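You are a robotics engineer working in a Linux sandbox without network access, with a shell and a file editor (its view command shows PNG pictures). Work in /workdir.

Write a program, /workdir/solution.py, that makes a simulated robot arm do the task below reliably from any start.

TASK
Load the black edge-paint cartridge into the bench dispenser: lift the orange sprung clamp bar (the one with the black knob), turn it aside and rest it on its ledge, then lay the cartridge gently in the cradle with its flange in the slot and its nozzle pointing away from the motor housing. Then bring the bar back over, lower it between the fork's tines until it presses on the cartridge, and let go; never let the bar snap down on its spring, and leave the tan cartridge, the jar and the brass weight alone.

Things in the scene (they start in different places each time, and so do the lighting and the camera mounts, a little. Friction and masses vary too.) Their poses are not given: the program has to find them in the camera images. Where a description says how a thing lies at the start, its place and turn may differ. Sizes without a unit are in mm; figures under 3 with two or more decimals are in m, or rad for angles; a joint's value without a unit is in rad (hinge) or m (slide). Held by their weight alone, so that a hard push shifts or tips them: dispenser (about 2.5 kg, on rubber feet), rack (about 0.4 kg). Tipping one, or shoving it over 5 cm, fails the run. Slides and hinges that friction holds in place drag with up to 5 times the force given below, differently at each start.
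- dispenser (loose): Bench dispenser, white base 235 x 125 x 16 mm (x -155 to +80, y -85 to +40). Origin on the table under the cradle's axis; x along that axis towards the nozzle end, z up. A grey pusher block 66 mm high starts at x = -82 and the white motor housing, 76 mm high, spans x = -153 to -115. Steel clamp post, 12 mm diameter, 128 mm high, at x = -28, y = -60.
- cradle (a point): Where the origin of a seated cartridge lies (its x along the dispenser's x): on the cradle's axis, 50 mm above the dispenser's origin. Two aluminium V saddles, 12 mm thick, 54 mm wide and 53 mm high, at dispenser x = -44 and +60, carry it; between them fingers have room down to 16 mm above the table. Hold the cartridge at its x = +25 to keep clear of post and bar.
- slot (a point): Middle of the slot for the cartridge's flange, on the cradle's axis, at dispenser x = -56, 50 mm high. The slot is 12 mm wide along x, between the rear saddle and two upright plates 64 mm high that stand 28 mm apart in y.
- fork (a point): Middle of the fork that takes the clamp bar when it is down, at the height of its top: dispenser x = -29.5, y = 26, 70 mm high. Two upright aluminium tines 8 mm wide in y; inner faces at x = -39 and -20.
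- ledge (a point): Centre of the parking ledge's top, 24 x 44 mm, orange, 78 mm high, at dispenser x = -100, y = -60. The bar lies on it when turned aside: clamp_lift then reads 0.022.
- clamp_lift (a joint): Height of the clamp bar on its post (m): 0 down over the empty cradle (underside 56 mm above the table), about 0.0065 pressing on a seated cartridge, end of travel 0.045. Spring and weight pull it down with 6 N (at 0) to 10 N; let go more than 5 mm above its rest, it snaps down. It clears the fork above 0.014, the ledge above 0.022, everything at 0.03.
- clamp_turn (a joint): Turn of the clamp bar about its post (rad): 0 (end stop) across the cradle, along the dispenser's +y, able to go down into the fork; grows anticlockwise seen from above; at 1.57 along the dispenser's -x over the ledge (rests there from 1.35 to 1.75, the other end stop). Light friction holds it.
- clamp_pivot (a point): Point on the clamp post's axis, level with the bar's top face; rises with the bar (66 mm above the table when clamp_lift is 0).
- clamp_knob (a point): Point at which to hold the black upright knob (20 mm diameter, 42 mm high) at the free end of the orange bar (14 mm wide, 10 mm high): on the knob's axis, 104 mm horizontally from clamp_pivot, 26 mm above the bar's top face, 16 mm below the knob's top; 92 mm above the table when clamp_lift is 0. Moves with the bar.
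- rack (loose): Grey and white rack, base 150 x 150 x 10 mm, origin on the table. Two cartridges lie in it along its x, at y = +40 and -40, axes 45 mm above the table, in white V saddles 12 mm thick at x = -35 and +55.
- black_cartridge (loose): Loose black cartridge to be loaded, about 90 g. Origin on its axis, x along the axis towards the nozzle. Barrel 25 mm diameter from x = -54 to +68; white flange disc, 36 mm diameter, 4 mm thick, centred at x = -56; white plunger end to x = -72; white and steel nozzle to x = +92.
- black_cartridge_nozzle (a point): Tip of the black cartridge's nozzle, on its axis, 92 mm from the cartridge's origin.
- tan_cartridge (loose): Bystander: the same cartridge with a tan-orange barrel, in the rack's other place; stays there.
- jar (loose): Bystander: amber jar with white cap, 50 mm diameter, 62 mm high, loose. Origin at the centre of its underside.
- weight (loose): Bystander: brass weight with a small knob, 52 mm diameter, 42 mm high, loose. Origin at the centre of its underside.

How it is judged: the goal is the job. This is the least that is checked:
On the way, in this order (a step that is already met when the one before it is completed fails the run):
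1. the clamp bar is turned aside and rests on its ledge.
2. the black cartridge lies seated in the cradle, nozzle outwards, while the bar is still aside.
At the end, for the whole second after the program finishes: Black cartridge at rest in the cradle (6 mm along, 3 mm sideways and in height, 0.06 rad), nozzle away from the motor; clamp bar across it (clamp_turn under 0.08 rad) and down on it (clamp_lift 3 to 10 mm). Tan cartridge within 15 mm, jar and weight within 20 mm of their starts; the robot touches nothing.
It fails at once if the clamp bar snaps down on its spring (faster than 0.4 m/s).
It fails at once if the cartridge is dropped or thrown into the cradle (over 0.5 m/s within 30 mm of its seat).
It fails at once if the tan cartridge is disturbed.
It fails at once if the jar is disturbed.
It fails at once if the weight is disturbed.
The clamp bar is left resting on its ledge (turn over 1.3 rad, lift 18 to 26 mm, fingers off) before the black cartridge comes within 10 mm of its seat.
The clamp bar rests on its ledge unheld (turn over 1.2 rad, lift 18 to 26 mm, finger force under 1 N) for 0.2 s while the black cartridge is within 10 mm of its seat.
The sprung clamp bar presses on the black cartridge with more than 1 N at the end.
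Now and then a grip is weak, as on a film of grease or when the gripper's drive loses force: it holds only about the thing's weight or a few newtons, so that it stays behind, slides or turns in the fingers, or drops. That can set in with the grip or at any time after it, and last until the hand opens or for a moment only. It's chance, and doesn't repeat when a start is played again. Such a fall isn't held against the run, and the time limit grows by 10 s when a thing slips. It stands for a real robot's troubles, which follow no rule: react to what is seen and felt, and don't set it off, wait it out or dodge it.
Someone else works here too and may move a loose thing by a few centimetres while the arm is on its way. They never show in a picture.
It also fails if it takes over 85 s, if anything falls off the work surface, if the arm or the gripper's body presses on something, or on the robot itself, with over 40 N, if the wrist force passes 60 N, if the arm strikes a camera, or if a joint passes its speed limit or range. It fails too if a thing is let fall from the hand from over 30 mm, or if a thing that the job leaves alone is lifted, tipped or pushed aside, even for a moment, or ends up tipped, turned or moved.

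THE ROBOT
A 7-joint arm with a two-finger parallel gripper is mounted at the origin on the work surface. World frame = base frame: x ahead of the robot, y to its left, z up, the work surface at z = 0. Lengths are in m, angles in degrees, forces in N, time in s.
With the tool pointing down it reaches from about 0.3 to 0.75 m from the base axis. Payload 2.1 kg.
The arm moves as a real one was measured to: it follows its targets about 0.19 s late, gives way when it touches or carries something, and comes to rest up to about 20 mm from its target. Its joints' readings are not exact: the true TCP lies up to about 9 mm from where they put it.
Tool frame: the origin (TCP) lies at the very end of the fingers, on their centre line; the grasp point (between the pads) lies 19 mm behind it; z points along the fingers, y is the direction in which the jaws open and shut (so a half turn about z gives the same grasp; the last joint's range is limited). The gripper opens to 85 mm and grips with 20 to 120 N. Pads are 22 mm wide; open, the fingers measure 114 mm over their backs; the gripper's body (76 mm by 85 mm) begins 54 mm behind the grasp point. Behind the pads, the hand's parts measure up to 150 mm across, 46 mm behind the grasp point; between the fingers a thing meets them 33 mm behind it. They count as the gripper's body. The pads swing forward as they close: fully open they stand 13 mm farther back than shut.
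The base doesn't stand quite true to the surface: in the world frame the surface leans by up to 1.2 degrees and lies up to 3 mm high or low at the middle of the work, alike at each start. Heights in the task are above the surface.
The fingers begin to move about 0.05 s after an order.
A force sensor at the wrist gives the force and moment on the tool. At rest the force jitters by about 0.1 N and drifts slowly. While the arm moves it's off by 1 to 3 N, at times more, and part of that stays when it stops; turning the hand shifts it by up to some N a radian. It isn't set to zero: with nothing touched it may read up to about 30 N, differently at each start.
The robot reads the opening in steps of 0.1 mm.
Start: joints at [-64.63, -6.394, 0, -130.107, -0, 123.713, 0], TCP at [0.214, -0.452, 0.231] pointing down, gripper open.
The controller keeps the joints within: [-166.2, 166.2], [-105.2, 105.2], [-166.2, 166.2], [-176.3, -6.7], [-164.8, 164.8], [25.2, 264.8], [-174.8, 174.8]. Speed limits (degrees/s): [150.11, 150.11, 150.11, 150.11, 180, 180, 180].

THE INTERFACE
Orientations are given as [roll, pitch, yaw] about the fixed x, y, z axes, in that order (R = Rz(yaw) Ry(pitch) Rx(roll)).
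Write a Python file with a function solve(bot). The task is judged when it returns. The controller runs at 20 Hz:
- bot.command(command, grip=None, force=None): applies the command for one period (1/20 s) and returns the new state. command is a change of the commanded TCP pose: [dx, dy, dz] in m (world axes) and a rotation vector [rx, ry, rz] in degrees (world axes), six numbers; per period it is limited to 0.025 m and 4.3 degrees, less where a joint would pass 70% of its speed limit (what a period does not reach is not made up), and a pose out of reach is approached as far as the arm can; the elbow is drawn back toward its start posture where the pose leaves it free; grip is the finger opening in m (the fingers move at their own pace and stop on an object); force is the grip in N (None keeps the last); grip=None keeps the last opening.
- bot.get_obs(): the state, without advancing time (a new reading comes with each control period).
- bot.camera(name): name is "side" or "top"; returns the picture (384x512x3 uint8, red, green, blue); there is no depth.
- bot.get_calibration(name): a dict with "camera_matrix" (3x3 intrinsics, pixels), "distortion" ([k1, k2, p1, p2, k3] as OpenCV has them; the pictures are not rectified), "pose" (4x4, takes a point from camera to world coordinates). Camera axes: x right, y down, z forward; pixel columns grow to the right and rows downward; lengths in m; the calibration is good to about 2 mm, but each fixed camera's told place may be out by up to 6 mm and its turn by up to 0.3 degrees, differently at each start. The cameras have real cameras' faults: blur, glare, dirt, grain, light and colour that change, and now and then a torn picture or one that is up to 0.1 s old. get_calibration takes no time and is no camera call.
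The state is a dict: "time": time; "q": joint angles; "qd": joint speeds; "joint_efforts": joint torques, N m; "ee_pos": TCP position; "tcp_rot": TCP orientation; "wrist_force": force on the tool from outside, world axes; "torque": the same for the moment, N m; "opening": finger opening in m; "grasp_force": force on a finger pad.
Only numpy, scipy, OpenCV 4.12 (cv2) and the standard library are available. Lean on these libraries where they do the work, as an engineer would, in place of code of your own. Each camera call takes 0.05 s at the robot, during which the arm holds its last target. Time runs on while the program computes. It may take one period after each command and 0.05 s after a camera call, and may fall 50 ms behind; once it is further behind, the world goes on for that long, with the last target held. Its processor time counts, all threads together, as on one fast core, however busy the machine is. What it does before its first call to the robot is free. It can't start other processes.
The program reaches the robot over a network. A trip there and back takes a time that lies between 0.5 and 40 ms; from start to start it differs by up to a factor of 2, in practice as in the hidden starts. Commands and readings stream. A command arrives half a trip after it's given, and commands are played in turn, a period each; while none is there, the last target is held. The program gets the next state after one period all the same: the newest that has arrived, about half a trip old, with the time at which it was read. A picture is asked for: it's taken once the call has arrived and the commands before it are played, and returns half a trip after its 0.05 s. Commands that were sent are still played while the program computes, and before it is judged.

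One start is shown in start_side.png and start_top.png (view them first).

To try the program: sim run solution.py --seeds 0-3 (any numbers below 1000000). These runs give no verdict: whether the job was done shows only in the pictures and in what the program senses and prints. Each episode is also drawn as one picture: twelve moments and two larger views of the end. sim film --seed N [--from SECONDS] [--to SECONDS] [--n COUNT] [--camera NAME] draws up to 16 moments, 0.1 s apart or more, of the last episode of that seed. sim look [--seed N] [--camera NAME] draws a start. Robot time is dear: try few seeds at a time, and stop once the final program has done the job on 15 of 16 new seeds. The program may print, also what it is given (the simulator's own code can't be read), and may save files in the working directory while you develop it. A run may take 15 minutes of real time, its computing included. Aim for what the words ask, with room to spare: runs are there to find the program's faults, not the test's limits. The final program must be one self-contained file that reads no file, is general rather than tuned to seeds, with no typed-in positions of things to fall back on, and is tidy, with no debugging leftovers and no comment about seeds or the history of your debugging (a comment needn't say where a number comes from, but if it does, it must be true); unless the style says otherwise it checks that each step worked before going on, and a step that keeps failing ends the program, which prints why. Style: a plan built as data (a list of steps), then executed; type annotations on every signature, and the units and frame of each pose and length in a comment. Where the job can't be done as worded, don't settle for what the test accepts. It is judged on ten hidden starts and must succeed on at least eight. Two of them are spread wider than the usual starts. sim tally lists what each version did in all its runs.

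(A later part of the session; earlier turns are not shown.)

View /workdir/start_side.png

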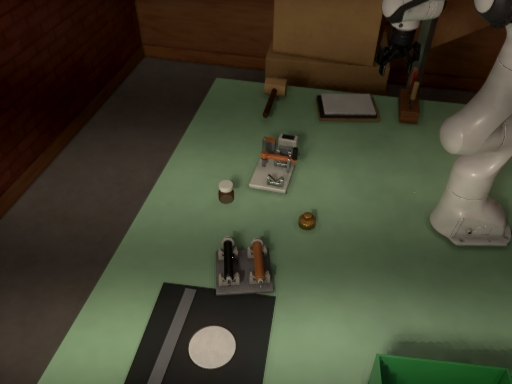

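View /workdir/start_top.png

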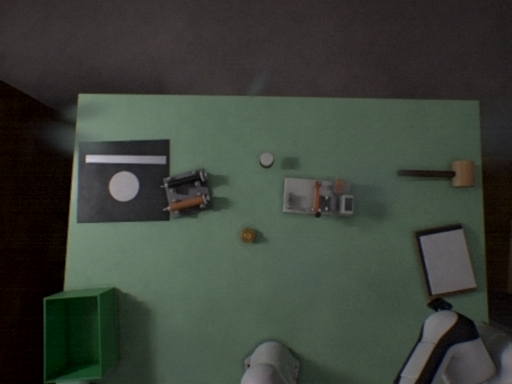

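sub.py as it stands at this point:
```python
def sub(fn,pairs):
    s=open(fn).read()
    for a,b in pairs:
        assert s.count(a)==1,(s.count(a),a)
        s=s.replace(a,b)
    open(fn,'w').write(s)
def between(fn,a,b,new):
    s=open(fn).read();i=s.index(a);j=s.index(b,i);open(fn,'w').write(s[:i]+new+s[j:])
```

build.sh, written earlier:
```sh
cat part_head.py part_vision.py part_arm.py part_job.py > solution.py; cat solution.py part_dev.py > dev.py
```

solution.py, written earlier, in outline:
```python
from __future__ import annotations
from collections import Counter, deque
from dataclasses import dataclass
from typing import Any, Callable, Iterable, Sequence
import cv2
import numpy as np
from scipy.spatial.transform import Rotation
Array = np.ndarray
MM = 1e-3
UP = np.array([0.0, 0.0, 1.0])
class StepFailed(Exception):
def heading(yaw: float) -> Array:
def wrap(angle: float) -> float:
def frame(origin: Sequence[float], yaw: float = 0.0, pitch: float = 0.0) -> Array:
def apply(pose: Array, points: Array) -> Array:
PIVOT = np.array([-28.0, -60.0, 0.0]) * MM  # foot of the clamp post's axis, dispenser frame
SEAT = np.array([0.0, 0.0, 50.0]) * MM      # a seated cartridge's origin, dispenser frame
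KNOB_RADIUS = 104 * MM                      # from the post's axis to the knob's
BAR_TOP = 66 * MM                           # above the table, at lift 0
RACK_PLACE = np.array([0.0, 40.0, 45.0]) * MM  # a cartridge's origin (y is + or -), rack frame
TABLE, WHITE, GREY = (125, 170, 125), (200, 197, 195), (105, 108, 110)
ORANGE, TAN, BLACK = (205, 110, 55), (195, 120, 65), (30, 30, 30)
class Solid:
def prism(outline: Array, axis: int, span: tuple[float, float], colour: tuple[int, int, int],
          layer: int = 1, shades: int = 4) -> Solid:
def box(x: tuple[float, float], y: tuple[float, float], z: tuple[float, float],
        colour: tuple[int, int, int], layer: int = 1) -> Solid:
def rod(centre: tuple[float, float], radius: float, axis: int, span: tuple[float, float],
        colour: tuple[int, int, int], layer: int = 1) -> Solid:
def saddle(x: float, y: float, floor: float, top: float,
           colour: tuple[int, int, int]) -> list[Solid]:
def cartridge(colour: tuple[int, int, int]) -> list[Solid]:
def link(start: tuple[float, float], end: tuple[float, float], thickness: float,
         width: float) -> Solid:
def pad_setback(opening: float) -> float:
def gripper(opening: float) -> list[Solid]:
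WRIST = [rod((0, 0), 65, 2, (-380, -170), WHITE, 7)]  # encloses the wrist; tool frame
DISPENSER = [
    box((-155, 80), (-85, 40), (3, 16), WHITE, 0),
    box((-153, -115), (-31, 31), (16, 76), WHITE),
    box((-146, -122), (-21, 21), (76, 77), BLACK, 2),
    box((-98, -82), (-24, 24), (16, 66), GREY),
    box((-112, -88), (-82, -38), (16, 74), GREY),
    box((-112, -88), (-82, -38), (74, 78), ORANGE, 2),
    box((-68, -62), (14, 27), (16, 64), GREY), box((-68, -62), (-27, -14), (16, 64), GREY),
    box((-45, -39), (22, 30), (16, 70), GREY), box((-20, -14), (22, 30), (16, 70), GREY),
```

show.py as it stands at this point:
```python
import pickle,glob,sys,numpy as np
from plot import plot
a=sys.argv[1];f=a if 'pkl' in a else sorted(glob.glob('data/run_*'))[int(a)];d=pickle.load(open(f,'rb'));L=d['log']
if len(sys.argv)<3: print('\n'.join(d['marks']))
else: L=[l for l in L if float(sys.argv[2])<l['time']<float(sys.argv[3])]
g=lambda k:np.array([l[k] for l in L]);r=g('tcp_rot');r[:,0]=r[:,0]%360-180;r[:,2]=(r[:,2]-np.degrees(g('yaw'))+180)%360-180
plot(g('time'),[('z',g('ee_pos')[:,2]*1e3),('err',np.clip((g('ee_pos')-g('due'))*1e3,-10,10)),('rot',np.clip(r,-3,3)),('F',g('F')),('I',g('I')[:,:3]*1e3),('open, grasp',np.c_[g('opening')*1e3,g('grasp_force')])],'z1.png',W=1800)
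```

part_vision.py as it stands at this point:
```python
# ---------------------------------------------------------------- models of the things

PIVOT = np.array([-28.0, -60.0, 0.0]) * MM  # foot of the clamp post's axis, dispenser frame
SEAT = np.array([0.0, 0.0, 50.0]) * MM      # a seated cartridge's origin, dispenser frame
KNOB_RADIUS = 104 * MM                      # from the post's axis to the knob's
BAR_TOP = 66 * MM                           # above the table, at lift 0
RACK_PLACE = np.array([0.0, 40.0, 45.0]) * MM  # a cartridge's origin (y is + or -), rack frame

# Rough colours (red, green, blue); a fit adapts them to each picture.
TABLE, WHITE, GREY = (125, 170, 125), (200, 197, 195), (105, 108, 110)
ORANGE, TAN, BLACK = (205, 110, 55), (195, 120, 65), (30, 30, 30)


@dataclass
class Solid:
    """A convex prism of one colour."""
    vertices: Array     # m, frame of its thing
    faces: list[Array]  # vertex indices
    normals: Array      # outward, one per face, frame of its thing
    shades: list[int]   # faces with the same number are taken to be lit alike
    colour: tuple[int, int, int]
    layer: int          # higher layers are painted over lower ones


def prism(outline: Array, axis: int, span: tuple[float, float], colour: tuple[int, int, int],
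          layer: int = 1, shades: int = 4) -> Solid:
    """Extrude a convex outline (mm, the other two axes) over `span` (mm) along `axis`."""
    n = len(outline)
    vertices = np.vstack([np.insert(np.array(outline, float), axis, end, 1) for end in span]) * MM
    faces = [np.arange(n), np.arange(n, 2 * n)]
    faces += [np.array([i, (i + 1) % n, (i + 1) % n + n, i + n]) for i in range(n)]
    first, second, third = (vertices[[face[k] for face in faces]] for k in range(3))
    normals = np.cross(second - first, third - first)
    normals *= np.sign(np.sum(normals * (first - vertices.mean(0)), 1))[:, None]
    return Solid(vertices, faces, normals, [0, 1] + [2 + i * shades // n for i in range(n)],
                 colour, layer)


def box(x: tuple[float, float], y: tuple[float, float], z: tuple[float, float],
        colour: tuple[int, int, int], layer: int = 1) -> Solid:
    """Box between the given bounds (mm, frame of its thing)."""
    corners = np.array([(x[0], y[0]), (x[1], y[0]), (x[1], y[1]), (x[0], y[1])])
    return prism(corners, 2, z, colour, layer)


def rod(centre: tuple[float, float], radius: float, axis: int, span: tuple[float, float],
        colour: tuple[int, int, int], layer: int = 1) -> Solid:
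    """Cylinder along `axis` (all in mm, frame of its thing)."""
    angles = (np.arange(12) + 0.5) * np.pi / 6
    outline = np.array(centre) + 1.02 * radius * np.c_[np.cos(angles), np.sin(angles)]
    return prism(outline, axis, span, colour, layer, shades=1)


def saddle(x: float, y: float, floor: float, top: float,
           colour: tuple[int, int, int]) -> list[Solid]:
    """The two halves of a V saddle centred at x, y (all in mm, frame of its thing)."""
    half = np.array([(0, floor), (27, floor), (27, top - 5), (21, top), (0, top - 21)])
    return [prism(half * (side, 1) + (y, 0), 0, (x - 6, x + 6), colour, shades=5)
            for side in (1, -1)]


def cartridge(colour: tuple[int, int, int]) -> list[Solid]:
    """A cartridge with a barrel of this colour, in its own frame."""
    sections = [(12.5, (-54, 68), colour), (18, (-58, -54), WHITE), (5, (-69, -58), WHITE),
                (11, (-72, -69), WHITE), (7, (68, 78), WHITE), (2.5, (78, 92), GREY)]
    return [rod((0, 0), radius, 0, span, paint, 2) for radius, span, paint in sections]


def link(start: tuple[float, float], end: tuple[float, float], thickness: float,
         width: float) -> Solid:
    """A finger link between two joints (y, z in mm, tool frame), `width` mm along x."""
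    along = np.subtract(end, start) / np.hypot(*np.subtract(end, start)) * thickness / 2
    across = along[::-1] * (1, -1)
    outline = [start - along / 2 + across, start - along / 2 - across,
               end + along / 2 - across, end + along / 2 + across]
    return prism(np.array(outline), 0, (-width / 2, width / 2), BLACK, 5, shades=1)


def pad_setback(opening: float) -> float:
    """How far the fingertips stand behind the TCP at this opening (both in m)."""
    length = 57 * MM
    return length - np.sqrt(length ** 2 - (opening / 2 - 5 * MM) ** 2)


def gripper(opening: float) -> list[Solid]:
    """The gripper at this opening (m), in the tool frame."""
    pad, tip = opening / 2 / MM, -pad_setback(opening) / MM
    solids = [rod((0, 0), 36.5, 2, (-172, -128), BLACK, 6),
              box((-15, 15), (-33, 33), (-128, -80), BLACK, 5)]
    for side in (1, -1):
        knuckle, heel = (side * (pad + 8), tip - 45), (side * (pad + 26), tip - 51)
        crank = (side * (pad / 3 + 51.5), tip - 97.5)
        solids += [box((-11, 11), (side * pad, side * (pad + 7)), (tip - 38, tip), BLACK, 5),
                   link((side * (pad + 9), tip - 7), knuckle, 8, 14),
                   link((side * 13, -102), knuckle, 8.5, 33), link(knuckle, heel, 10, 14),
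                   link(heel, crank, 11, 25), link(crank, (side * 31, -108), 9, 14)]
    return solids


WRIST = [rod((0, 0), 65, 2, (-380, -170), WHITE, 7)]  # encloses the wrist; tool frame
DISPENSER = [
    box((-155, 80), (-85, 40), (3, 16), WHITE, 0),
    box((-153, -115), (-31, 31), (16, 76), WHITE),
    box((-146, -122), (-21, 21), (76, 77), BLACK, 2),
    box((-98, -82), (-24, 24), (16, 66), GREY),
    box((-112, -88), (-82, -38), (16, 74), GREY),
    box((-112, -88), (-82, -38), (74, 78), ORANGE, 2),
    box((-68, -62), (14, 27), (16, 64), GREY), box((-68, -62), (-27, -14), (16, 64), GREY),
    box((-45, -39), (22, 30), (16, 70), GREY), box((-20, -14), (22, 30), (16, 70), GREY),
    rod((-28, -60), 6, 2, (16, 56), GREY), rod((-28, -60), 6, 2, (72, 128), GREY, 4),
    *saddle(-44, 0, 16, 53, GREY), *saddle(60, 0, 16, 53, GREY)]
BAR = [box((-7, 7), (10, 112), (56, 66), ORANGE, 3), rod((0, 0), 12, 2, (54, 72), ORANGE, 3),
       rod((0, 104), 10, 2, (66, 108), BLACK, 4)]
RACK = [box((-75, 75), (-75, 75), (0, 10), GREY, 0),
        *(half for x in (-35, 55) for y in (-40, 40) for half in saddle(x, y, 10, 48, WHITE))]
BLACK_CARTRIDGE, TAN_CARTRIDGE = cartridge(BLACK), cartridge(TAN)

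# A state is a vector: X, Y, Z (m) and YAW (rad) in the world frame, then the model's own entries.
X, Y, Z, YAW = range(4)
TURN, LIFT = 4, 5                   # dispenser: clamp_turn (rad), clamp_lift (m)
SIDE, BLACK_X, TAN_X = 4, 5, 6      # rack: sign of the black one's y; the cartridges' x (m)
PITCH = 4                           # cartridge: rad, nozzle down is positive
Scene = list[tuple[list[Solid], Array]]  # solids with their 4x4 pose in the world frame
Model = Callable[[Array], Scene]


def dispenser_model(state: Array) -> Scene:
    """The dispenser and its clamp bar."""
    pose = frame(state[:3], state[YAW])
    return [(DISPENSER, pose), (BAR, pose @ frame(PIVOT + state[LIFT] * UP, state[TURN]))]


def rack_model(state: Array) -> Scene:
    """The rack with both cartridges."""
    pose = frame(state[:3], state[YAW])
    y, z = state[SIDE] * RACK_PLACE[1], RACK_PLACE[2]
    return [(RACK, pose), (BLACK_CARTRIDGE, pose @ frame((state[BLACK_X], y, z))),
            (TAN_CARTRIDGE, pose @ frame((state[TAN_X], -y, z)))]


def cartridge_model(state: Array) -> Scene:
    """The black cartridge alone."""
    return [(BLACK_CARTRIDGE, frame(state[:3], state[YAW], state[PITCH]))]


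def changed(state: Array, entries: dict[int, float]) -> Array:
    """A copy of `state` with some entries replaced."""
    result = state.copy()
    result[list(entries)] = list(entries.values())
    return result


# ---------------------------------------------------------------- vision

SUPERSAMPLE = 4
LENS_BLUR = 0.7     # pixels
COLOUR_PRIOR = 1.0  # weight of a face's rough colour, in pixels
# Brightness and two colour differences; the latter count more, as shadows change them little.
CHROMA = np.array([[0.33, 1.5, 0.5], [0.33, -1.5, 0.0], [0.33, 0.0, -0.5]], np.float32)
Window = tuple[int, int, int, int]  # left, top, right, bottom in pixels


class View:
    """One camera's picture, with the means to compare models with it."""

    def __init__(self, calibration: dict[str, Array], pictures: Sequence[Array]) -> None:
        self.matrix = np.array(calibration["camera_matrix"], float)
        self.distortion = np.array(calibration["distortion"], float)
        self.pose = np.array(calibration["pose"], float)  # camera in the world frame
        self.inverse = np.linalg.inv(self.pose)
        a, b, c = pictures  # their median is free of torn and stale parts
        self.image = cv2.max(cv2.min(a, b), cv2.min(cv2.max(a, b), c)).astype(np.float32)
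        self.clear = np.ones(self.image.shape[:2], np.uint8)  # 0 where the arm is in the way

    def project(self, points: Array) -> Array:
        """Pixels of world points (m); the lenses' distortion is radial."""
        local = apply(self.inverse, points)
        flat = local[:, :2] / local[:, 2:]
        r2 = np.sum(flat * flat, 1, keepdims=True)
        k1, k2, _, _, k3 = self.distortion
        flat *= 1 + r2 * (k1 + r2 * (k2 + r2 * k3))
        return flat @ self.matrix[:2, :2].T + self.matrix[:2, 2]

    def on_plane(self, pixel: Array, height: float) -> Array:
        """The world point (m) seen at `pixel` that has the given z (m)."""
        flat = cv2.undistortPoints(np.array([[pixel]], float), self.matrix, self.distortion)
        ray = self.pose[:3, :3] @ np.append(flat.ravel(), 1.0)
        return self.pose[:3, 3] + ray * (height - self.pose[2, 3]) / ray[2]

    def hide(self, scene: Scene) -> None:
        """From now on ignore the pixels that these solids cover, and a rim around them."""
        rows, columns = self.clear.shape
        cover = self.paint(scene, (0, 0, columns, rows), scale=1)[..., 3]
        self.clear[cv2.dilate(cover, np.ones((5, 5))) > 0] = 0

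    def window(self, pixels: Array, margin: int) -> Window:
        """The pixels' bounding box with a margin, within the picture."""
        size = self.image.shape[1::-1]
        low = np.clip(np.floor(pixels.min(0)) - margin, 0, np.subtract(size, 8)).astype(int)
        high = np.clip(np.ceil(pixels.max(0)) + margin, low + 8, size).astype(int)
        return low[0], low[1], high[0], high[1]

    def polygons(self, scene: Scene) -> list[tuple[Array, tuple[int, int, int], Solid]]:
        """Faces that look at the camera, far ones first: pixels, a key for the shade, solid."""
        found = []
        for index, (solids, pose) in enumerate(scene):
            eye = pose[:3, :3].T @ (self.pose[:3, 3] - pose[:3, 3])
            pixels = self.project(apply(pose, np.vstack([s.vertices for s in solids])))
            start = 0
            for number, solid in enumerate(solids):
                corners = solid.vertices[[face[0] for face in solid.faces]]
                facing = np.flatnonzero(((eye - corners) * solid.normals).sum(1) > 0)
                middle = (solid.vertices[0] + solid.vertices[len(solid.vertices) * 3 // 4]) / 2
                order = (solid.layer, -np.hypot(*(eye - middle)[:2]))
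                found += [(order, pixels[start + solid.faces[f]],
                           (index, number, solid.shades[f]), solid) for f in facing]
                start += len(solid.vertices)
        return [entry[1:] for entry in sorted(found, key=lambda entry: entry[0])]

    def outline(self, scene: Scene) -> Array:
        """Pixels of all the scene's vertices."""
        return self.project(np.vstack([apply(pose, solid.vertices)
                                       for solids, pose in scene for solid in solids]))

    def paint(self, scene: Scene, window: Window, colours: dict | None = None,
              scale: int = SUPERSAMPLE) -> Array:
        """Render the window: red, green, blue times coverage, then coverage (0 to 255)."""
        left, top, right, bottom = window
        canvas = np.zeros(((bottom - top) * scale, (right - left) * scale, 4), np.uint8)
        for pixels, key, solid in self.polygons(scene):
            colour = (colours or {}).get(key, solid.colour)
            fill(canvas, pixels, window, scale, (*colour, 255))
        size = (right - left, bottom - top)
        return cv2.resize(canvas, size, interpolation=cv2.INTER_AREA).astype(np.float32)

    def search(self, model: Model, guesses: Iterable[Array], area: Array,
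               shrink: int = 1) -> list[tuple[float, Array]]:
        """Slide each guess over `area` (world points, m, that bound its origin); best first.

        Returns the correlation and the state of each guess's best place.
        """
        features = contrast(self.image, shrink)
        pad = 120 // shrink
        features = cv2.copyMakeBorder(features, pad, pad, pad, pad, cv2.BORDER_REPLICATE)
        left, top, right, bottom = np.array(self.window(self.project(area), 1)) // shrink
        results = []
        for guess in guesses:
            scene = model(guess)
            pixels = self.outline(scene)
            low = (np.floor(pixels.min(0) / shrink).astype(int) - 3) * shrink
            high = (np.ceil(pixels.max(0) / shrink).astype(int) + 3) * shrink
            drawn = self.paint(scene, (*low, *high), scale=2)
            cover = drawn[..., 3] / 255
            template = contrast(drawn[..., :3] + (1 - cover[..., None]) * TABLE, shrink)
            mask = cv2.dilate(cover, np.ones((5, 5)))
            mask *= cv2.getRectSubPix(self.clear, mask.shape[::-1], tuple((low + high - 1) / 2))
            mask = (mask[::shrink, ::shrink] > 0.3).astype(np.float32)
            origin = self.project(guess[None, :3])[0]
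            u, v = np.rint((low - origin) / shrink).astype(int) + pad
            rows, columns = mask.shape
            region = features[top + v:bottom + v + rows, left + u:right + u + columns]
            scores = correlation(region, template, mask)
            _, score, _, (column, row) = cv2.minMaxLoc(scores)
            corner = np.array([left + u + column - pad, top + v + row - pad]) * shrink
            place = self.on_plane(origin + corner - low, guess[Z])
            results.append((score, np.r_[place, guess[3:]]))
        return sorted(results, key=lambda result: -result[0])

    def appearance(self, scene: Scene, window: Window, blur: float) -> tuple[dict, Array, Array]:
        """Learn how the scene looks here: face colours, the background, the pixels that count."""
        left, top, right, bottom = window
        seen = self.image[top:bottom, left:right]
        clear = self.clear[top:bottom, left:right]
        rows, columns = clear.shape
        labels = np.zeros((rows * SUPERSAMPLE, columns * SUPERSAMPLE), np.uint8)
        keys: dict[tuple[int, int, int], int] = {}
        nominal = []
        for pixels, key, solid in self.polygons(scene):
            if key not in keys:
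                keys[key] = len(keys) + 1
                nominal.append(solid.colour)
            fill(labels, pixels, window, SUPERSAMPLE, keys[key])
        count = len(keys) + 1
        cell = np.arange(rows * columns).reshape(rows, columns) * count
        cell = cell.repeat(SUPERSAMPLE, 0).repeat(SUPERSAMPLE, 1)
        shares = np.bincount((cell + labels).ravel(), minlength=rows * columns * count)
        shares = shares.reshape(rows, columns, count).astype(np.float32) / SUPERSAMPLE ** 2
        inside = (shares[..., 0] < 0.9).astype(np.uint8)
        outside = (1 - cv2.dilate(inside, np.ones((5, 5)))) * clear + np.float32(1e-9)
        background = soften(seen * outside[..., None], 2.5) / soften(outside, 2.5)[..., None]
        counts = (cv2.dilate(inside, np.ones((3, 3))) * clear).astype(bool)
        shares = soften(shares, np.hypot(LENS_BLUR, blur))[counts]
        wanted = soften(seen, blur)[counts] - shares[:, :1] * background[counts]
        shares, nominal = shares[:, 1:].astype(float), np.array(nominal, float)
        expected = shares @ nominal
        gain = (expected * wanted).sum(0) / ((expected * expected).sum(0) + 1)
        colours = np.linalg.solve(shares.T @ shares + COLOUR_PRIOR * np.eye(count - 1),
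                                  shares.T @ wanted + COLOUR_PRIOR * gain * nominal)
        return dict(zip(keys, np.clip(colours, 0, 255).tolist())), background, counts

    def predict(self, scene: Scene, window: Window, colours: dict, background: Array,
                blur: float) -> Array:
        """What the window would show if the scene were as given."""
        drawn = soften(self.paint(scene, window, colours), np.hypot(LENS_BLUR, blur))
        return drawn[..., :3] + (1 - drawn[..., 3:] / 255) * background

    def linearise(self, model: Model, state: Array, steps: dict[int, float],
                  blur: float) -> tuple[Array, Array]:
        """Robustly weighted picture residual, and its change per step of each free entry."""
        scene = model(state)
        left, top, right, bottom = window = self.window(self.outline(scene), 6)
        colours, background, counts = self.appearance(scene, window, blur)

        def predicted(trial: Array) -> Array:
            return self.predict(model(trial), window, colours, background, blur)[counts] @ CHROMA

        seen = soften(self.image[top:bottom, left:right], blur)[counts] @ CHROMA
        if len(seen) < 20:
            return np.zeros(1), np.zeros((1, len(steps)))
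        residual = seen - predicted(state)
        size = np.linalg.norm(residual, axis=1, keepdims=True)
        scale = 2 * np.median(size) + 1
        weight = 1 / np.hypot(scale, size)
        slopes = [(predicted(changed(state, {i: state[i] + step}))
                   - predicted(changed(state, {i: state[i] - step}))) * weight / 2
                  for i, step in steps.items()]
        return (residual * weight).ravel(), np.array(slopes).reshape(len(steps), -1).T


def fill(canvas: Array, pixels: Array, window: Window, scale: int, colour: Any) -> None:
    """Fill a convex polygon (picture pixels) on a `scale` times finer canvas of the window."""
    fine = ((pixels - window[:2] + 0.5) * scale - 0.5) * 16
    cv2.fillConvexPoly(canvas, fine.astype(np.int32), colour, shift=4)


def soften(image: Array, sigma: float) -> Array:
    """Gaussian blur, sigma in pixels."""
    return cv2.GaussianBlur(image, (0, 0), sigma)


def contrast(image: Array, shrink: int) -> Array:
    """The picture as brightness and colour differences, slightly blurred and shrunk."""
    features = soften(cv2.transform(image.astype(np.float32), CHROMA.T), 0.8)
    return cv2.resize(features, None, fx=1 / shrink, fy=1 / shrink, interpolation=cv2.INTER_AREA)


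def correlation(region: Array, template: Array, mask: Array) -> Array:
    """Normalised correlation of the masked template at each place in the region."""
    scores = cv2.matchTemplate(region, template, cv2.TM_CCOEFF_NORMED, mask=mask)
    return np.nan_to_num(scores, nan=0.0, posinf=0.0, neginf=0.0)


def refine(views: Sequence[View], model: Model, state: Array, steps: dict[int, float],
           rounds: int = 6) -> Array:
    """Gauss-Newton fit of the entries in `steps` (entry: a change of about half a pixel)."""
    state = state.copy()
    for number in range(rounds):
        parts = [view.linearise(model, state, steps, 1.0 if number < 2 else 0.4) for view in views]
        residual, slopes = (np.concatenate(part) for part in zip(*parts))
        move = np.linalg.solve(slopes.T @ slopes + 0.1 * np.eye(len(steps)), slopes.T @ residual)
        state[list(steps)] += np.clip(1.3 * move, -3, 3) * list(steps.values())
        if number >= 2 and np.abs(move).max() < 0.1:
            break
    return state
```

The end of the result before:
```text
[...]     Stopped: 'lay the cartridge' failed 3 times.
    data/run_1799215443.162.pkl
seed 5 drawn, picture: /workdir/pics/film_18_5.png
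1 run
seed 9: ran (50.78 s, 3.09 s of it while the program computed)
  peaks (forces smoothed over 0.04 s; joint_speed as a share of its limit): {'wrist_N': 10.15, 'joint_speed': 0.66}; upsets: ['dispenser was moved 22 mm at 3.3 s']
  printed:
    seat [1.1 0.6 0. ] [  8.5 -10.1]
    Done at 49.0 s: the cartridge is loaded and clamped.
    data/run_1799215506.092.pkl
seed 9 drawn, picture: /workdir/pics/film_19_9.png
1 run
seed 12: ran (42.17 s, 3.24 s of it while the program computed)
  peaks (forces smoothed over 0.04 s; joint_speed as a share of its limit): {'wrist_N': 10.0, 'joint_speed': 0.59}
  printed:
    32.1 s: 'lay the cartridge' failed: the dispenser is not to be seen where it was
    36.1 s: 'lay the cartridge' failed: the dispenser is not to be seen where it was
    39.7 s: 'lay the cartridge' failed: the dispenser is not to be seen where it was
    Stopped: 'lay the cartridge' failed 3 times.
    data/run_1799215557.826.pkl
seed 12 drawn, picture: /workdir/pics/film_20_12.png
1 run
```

```bash
cd /workdir; for i in -5 -4 -2; do python3 show.py $i; echo; done; python3 show.py -3 | tail -22; cat > views.py <<'E'
import pickle,glob,sys,numpy as np,cv2
from solution import *
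rows=[]
for a in sys.argv[1:]:
    d=pickle.load(open(sorted(glob.glob('data/run_*'))[int(a)],'rb'));I=[]
    for st,ar,im,j in d['views'][2:]:
        if ar==('top',): continue
        v=View(j['calibration']['side'],[im]*3);u,w=v.project(st['ee_pos'][None]*[1,1,0]+[0,0,.09])[0].astype(int);u=max(u,55)
        c=cv2.resize(im[w-55:w+55,u-55:u+55,::-1],None,fx=2.7,fy=2.7,interpolation=cv2.INTER_CUBIC);cv2.putText(c,'%.1f'%st['time'],(3,15),0,.5,(0,0,255));I.append(c)
    I+=[I[0]*0]*(-len(I)%6);rows+=[np.hstack(I[i:i+6]) for i in range(0,len(I),6)]
cv2.imwrite('z2.png',np.vstack(rows))
E
python3 views.py -4 -3 -1
```

View /workdir/z2.png

```text
  0.0 >> survey
  0.5 >> grip the knob
  3.8  offset [ 0.9  4.6 -6.5]
  3.8  disp moved 4.0 [ 497.6 -143.7  -16.9] 64.1 turn 0.000 lift 0.0
  6.1  disp moved 0.7 [ 497.4 -143.1  -16.9] 64.2 turn 0.000 lift 0.0
  7.1  creep True [-28.   42.5  67.2] F [-4.8  1.3 12.1]
  7.1  felt [  1.7  -4.7 -13.5] [ 497.4 -143.1  -16.9] 64.2 turn 0.000 lift 0.0
  9.0  closed 18.3 [-29.3  41.9  78.8] F [ 0.2 -1.1  1.1] 58.55071842670441
  9.0 >> lift the bar
 10.4 >> turn the bar aside
 13.2 >> rest the bar on its ledge
 14.3  creep True [-135.9  -57.9  101. ] F [-2.8  1.1 -0.7]
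 14.3  lowered 22.2
 15.8 >> check the parked bar
 16.1  disp moved 1.7 [ 496.7 -141.7  -16.9] 64.1 turn 1.560 lift 22.2
 16.1  bar [ 496.5 -141.9  -16.9] 64.3 turn 1.550 lift 22.4
 16.1 >> pick the cartridge
 19.3  offset [ -4.6  -2.2 -16.8]
 19.3  cart moved 0.1 [512.5 340.8  41.9] [110.5   0. ]
 21.2  cart moved 1.1 [513.  339.9  41.9] [110.8   0. ]
 24.3  closed 21.8 [457.7 211.   42.3] F [ 0.1 -0.2 -1. ] 78.59773941934691
 25.8 >> carry the cartridge
 28.2  offset [ -1.9  -0.2 -19.2]
 28.2  disp moved 1.9 [ 496.3 -140.2  -16.9] 64.5 turn 1.550 lift 22.0
 28.2 >> lay the cartridge
 30.1  disp moved 1.5 [ 496.  -141.5  -16.9] 64.3 turn 1.550 lift 22.0
 31.5  creep True [31.9 -0.4 41.9] F [-0.5 -0.   2.2] cart-seat [ 8.3 -0.4  8.5]
 32.2  creep True [27.9 -1.9 44.9] F [1.4 4.3 0.3] cart-seat [ 4.3 -1.9 11.4]
 33.3  creep True [31.6 -0.2 41.6] F [-1.4 -0.2  7.2] cart-seat [ 8.  -0.2  8.1]
 34.9 >> check the cartridge
 37.1  disp moved 1.7 [ 497.  -142.6  -16.9] 64.1 turn 1.550 lift 22.0
 37.1 >> grip the parked knob
 37.8  offset [  2.4  -3.6 -13.1]
 37.8  disp moved 0.3 [ 497.1 -142.7  -16.9] 64.0 turn 1.550 lift 22.0
 39.5  disp moved 0.2 [ 497.  -142.8  -16.9] 64.1 turn 1.550 lift 22.0
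 40.5  closed 18.3 [-134.7  -57.9  100.5] F [-1.2 -0.5  1.1] 58.82711112499237
 40.5 >> lift the parked bar
 41.2 >> turn the bar back
 44.0 >> lower the bar into the fork
 44.8  creep True [-28.4  40.7 113.1] F [-2.1 -5.6 -8.8]
 46.7  creep True [-30.3  40.6  84.9] F [-5.2 -0.9  1.2]
 46.7  lowered 6.5
 48.3 >> check the clamp
 48.5  disp moved 1.1 [ 496.3 -143.4  -16.9] 64.2 turn 0.000 lift 6.5
 48.5  bar [ 496.6 -143.   -16.9] 64.1 turn 0.029 lift 7.4

  0.0 >> survey
  0.5 >> grip the knob
  4.5  offset [ 1.3  3.2 -4.7]
  4.5  disp moved 0.8 [ 522.3 -161.1    0.3] 106.7 turn 0.000 lift 0.0
  6.3  disp moved 0.3 [ 522.4 -161.1    0.3] 106.4 turn 0.000 lift 0.0
  8.1  creep True [-29.5  43.8  52.5] F [-0.4  0.1  2.6]
  8.1  felt [ 0.2 13.9  3. ] [ 522.4 -161.1    0.3] 106.4 turn 0.000 lift 0.0
  9.7  closed 18.2 [-28.4  43.4  79. ] F [ 0.6 -0.4  0.6] 58.79949152469635
  9.7 >> lift the bar
 11.1 >> turn the bar aside
 13.9 >> rest the bar on its ledge
 14.7  creep True [-135.2  -58.3  102.6] F [-2.7  0.5  4.3]
 14.7  lowered 23.6
 16.2 >> check the parked bar
 16.4  disp moved 1.5 [ 521.5 -161.     0.3] 107.1 turn 1.560 lift 23.6
 16.4  bar [ 521.2 -160.8    0.3] 106.6 turn 1.599 lift 24.1
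 16.4 >> pick the cartridge
 19.2  offset [-6.4 10.7  4.7]
 19.2  cart moved 0.5 [511.8 303.9  56.1] [93.  0.]
 21.2  cart moved 9.2 [511.9 294.7  56.1] [91.  0.]
 23.9  cart moved 7.9 [511.8 302.6  56.1] [91.4  0. ]
 26.6  cart moved 0.2 [511.7 302.4  56.1] [91.2  0. ]
 29.6  closed 22.5 [ 469.5 -129.8   38.6] F [-0.2  0.2 -0.3] 77.32258915901184
 31.1 >> carry the cartridge
 33.1  offset [-2.3 12.3  3.2]
 33.1  disp moved 1.2 [ 521.1 -161.7    0.3] 106.4 turn 1.599 lift 22.0
 33.1 >> lay the cartridge
 35.1  disp moved 0.6 [ 520.8 -162.1    0.3] 106.4 turn 1.599 lift 22.0
 36.0  creep True [31.2 -1.2 49.5] F [-1.5 -0.2  1.9] cart-seat [ 7.4 -1.2 16.7]
 38.0  creep True [19.5 -0.3 54.6] F [-1.   2.7  0.6] cart-seat [-4.3 -0.3 21.9]
 39.6  creep True [22.5 -0.3 40. ] F [-1.7  0.6  4.9] cart-seat [-1.3 -0.3  7.2]
 41.2 >> check the cartridge
 43.4  disp moved 1.2 [ 520.5 -161.5    0.3] 106.9 turn 1.599 lift 22.0
 43.4 >> grip the parked knob
 44.6  offset [-1.3 12.5  3.2]
 44.6  disp moved 0.1 [ 520.5 -161.5    0.3] 106.9 turn 1.599 lift 22.0
 46.1  disp moved 0.2 [ 520.5 -161.5    0.3] 107.0 turn 1.599 lift 22.0
 47.2  closed 18.3 [-136.4  -61.   100.4] F [-1.2 -0.6  1. ] 58.686121702194214
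 47.2 >> lift the parked bar
 47.9 >> turn the bar back
 50.7 >> lower the bar into the fork
 51.4  creep True [-30.8  43.3 113.4] F [ 2.4 -5.7 -9.1]
 53.3  creep True [-32.3  43.3  83.3] F [-2.3  0.7 -0.2]
 53.3  lowered 4.9
 54.9 >> check the clamp
 55.1  disp moved 0.8 [ 520.1 -161.1    0.3] 106.8 turn 0.000 lift 4.9
 55.1  bar [ 519.8 -159.5    0.3] 106.7 turn 0.036 lift 9.1

  0.0 >> survey
  0.5 >> grip the knob
  4.7  offset [  3.   10.5 -14.2]
  4.7  disp moved 22.7 [540.7 -77.1 -23.2] 98.6 turn 0.000 lift 0.0
  7.2  disp moved 0.4 [540.7 -77.2 -23.2] 98.8 turn 0.000 lift 0.0
  8.2  creep True [-28.9  43.7  66.5] F [-4.7  0.7 11.3]
  8.2  felt [  4.1   2.3 -20.5] [540.7 -77.2 -23.2] 98.8 turn 0.000 lift 0.0
 10.1  closed 18.3 [-29.2  44.3  78.6] F [ 0.5 -1.2  0.9] 58.65967154502869
 10.1 >> lift the bar
 11.5 >> turn the bar aside
 14.3 >> rest the bar on its ledge
 15.2  creep True [-132.2  -60.   101.8] F [-1.3  0.7 -1. ]
 15.2  lowered 23.2
 16.7 >> check the parked bar
 16.9  disp moved 1.6 [540.7 -76.1 -23.2] 99.2 turn 1.560 lift 23.2
 16.9  bar [540.7 -76.  -23.2] 98.6 turn 1.590 lift 22.5
 16.9 >> pick the cartridge
 19.2  offset [ -1.5   1.  -20.3]
 19.2  cart moved 2.2 [499.8 251.6  35.1] [116.9   0. ]
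 21.1  cart moved 0.5 [499.5 251.3  35.1] [116.7   0. ]
 24.2  closed 22.0 [352.1  -0.4  40.8] F [ 0.1 -0.4 -0. ] 80.1579236984253
 25.7 >> carry the cartridge
 27.3  offset [  3.3   1.4 -19.7]
 27.3  disp moved 0.2 [540.6 -75.9 -23.2] 98.6 turn 1.590 lift 22.0
 27.3 >> lay the cartridge
 29.7  disp moved 1.6 [540.8 -77.3 -23.2] 98.7 turn 1.590 lift 22.0
 30.7  creep True [32.8 -0.6 45.7] F [-0.4  0.5  4.2] cart-seat [ 9.2 -0.6 13.1]
 31.2  creep True [30.7 -0.5 47.2] F [-0.5  3.9 -0.1] cart-seat [ 7.1 -0.5 14.6]
 32.2  creep True [34.5 -0.7 45.7] F [-1.7 -0.1  6.2] cart-seat [10.9 -0.7 13.1]
 33.8 >> check the cartridge
 36.0  disp moved 1.4 [540.  -76.6 -23.2] 99.0 turn 1.590 lift 22.0
 36.0 >> grip the parked knob
 37.0  offset [  0.7  11.4 -35.8]
 37.0  disp moved 0.2 [539.9 -76.6 -23.2] 99.1 turn 1.590 lift 22.0
 39.4  disp moved 0.1 [539.9 -76.6 -23.2] 99.1 turn 1.590 lift 22.0
 40.4  closed 17.4 [-123.9  -63.2  100.8] F [-0.2  1.4  0.9] 59.18931484222412
 40.4 >> lift the parked bar
 41.2 >> turn the bar back
 44.0 >> lower the bar into the fork
 45.2  creep True [-23.8  43.8 114.5] F [ 0.5 -4.  -9.5]
 47.2  creep True [-26.   45.   84.2] F [-2.9  1.2  0.7]
 47.2  lowered 5.3
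 48.8 >> check the clamp
 49.0  disp moved 1.6 [540.2 -78.1 -23.2] 99.1 turn 0.000 lift 5.3
 49.0  bar [540.1 -77.  -23.2] 98.9 turn 0.031 lift 7.1

 17.1 >> pick the cartridge
 19.7  offset [-1.  -0.6 -5.1]
 19.7  cart moved 0.2 [421.3 256.6  43.8] [53.4  0. ]
 21.7  cart moved 2.7 [420.3 254.1  43.8] [53.7  0. ]
 24.7  closed 22.5 [331.8 202.3  34.9] F [ 0.3  0.  -0.4] 78.14448952674866
 26.2 >> carry the cartridge
 28.5  offset [ 3.7  1.7 -7. ]
 28.5  disp moved 1.1 [557.4 -96.7  -7.9] 76.7 turn 1.574 lift 22.0
 28.5 >> lay the cartridge
 31.0 !! the dispenser is not to be seen where it was
 32.0 >> pick the cartridge
 32.0 >> carry the cartridge
 33.0  offset [ 3.7  1.5 -6.8]
 33.0  disp moved 0.5 [557.4 -97.2  -7.9] 76.7 turn 1.574 lift 22.0
 33.0 >> lay the cartridge
 35.0 !! the dispenser is not to be seen where it was
 36.0 >> pick the cartridge
 36.0 >> carry the cartridge
 37.0  offset [ 3.7  1.7 -7. ]
 37.0  disp moved 0.1 [557.4 -97.3  -7.9] 76.7 turn 1.574 lift 22.0
 37.0 >> lay the cartridge
 39.1 !! the dispenser is not to be seen where it was
```

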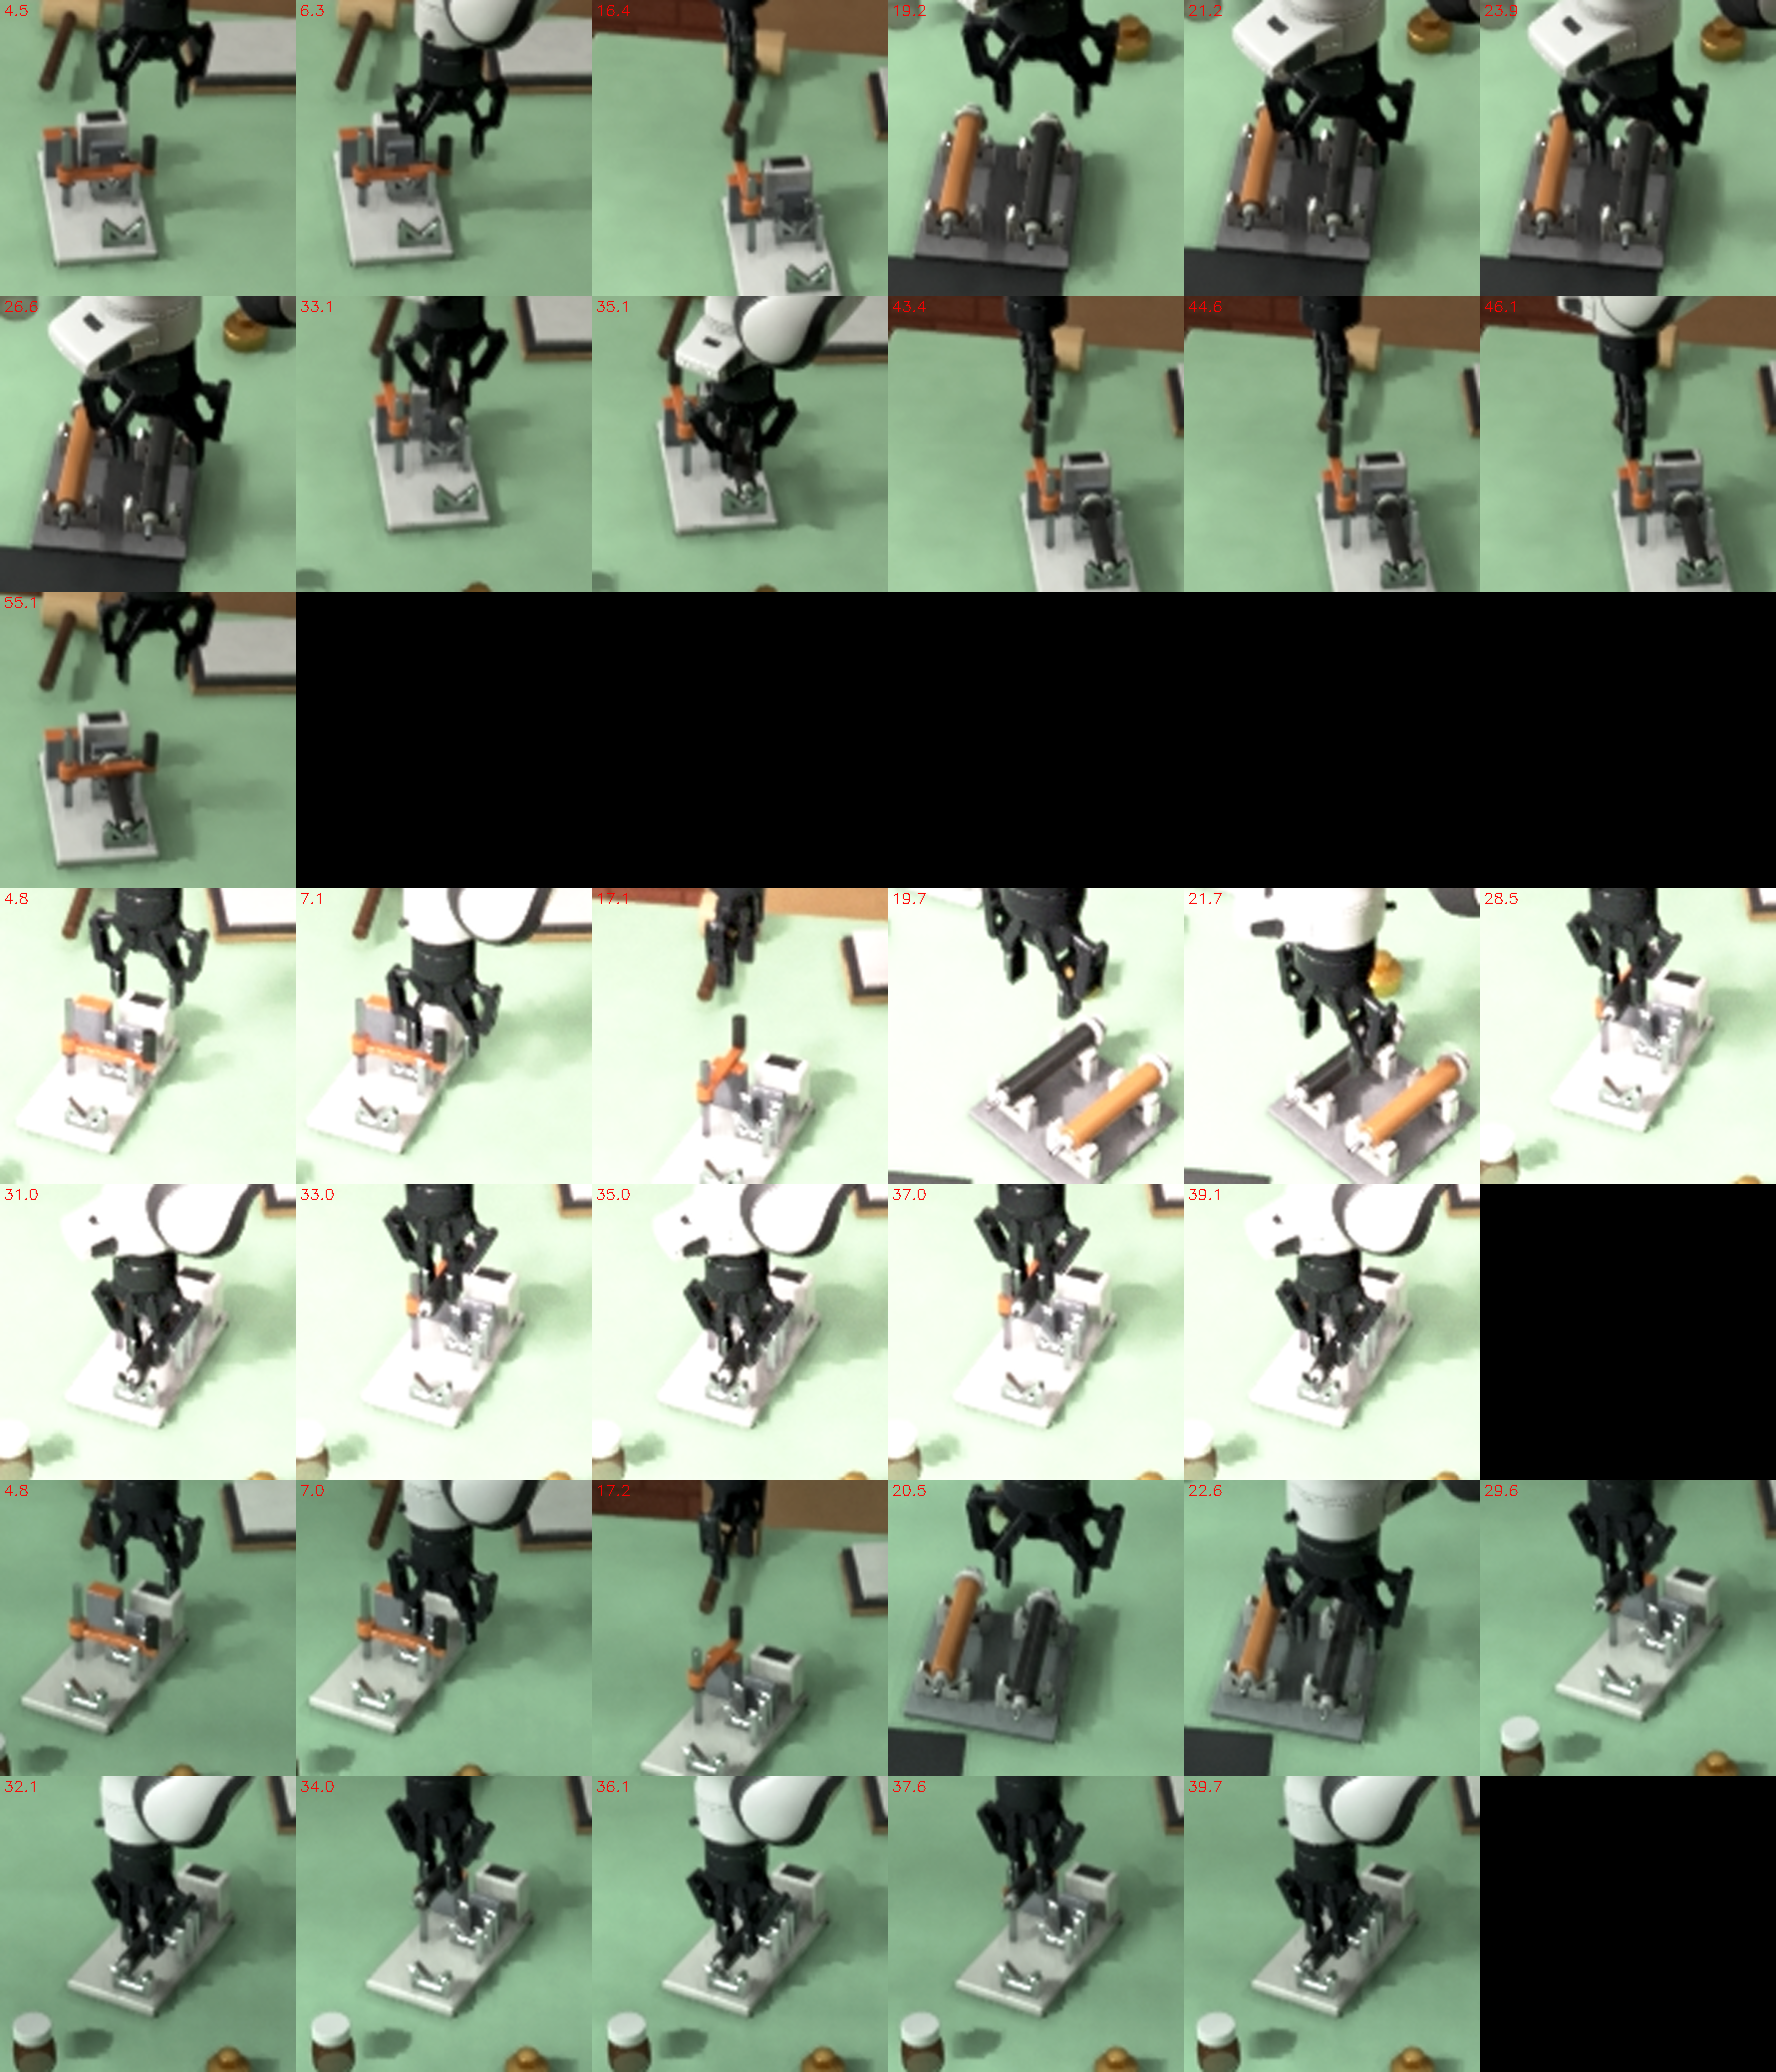

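```bash
cd /workdir; python3 - <<'E'
from sub import *
sub('part_vision.py',[
("""    def window(self""",'''    def cover(self, scene: Scene) -> Array:
        """Which pixels these solids cover, with a rim of two pixels around them."""
        rows, columns = self.clear.shape
        return cv2.dilate(self.paint(scene, (0, 0, columns, rows), scale=1)[..., 3], RIM) > 0

    def still_shows(self, earlier: View, scene: Scene) -> bool:
        """Whether what is visible of the scene lies where it lay in the earlier picture."""
        reach = 12  # pixels
        left, top, right, bottom = self.window(self.outline(scene), 2)
        mask = (self.cover(scene) * self.clear * earlier.clear)[top:bottom, left:right]
        before, now = (detail(view.image) for view in (earlier, self))
        now = cv2.copyMakeBorder(now, reach, reach, reach, reach, cv2.BORDER_REPLICATE)
        scores = correlation(now[top:bottom + 2 * reach, left:right + 2 * reach],
                             before[top:bottom, left:right], mask.astype(np.float32))
        unmoved = scores[reach - 1:reach + 2, reach - 1:reach + 2].max()
        self.dbg = unmoved, scores.max(), mask.sum()
        return bool(unmoved > max(0.4, scores.max() - 0.02))

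    def window(self'''),
("""        rows, columns = self.clear.shape
        cover = self.paint(scene, (0, 0, columns, rows), scale=1)[..., 3]
        self.clear[cv2.dilate(cover, np.ones((5, 5))) > 0] = 0
""","        self.clear[self.cover(scene)] = 0\n"),
("mask = cv2.dilate(cover, np.ones((5, 5)))","mask = cv2.dilate(cover, RIM)"),
("cv2.dilate(inside, np.ones((5, 5)))","cv2.dilate(inside, RIM)"),
("SUPERSAMPLE = 4\n","SUPERSAMPLE = 4\nRIM = np.ones((5, 5), np.uint8)\n"),
("def correlation(",'''def detail(image: Array) -> Array:
    """The picture's edges, without the broad shading."""
    features = contrast(image, 1)
    return features - soften(features, 1.5)


def correlation('''),
("""               shrink: int = 1) ->""","""               shrink: int = 1, looks: Looks | None = None) ->"""),
("        Returns the correlation and the state of each guess's best place.\n","        Returns the correlation and the state of each guess's best place. Without `looks` the\n        models' rough colours are used.\n"),
("        results = []\n","        colours, ground = looks or ({}, TABLE)\n        results = []\n"),
("self.paint(scene, (*low, *high), scale=2)","self.paint(scene, (*low, *high), colours, scale=2)"),
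("(1 - cover[..., None]) * TABLE","(1 - cover[..., None]) * ground"),
("    def predict(",'''    def looks(self, scene: Scene) -> Looks:
        """The colours that the scene and the ground around it have in this picture."""
        colours, background, _ = self.appearance(scene, self.window(self.outline(scene), 6), 0.4)
        return colours, np.median(background, (0, 1))

    def predict('''),
("Window = tuple[int, int, int, int]  # left, top, right, bottom in pixels\n","Window = tuple[int, int, int, int]  # left, top, right, bottom in pixels\nLooks = tuple[dict, Array]          # colours of a model's faces, and of the ground around it\n"),
])
E
sh build.sh; cat > tr.py <<'E'
import pickle,glob,sys,numpy as np,cv2
from solution import *
class A: pass
def mk(rec):
    st,ar,im,j=rec;v=View(j['calibration']['side'],[im]*3);T=frame(st['ee_pos']+j['offset']);T[:3,:3]=Rotation.from_euler('xyz',st['tcp_rot'],degrees=True).as_matrix()
    v.hide([(WRIST+gripper(st['opening']),T)]+[(BLACK_CARTRIDGE,T@j['held'])]*(j['place']=='hand'));return v,j,st
if __name__=='__main__':
 for f in sorted(glob.glob('data/run_*')):
    V=pickle.load(open(f,'rb'))['views'];print(f)
    for a,b in zip(V[2:],V[3:]):
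        if a[0]['ee_pos'][2]>.14>b[0]['ee_pos'][2] and np.linalg.norm((a[0]['ee_pos']-b[0]['ee_pos'])[:2])<.04:
            v0,_,_=mk(a);v1,j,st=mk(b);sc=rack_model(j['rack']) if st['ee_pos'][1]>.1 and j['place']=='rack' else dispenser_model(j['dispenser'])
            r=v1.still_shows(v0,sc);o=[r,np.round(v1.dbg,2).tolist()];im=v0.image
            for sh in((3,0),(0,4),(-3,3),(6,-3),(4,4)):
                v0.image=np.roll(im,sh,(0,1));o+=[v1.still_shows(v0,sc),round(float(v1.dbg[0]),2)]
            print(' %.1f'%st['time'],j['place'],*o)
E
python3 tr.py
```

```text
data/run_1799215190.888.pkl
 7.5 rack True [0.99, 0.99, 2029.0] False 0.43 False 0.14 False 0.06 False -0.06 False 0.19
 24.3 rack True [0.99, 0.99, 3334.0] False 0.59 False -0.12 False 0.21 False 0.26 False -0.08
 33.5 hand True [0.97, 0.97, 1812.0] False 0.27 False 0.21 False 0.2 False 0.14 False 0.09
 45.4 cradle True [1.0, 1.0, 2962.0] False 0.36 False 0.14 False 0.24 False 0.09 False -0.04
data/run_1799215385.396.pkl
 21.2 rack True [0.99, 0.99, 2753.0] False 0.61 False -0.1 False -0.09 False -0.07 False 0.02
 30.1 hand True [0.99, 0.99, 1768.0] False 0.27 False 0.24 False 0.12 False 0.14 False 0.11
 39.5 cradle True [1.0, 1.0, 2956.0] False 0.34 False 0.16 False 0.22 False 0.12 False -0.03
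data/run_1799215390.780.pkl
 6.3 rack True [0.99, 0.99, 2359.0] False 0.44 False 0.16 False -0.02 False -0.02 False -0.17
 21.2 rack True [0.98, 0.98, 2720.0] False 0.51 False 0.01 False 0.09 False 0.21 False -0.12
 35.1 hand True [0.95, 0.95, 1565.0] False 0.54 False 0.07 False -0.06 False -0.09 False -0.16
 46.1 cradle True [0.99, 0.99, 2522.0] False 0.36 False 0.2 False -0.09 False 0.01 False -0.09
data/run_1799215443.162.pkl
 7.1 rack True [0.98, 0.98, 2172.0] False 0.33 False 0.08 False 0.02 False 0.05 False -0.03
 21.7 rack True [0.96, 0.96, 3208.0] False 0.39 False 0.13 False 0.33 False 0.02 False 0.01
 31.0 hand True [0.89, 0.89, 1535.0] False 0.2 False 0.28 False 0.14 False 0.22 False -0.07
 35.0 hand True [0.88, 0.88, 1515.0] False 0.21 False 0.29 False 0.1 False 0.22 False -0.06
 39.1 hand True [0.89, 0.89, 1516.0] False 0.21 False 0.28 False 0.11 False 0.22 False -0.05
data/run_1799215506.092.pkl
 21.1 rack True [0.97, 0.97, 2559.0] False 0.54 False -0.1 False -0.08 False -0.07 False 0.08
 29.7 hand True [0.94, 0.94, 1214.0] False 0.43 False 0.28 False 0.07 False 0.04 False -0.22
 39.4 cradle True [1.0, 1.0, 2569.0] False 0.37 False 0.17 False -0.01 False 0.04 False -0.08
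data/run_1799215557.826.pkl
 7.0 rack True [0.99, 0.99, 2026.0] False 0.24 False 0.27 False -0.01 False 0.01 False 0.03
 22.6 rack True [0.99, 0.99, 2492.0] False 0.56 False -0.1 False 0.11 False 0.2 False -0.05
 32.1 hand True [0.96, 0.96, 1616.0] False 0.07 False 0.38 False -0.01 False 0.17 False 0.01
 36.1 hand True [0.96, 0.96, 1616.0] False 0.07 False 0.39 False -0.0 False 0.19 False -0.01
 39.7 hand True [0.96, 0.96, 1607.0] False 0.07 False 0.39 False -0.01 False 0.19 False 0.01
```

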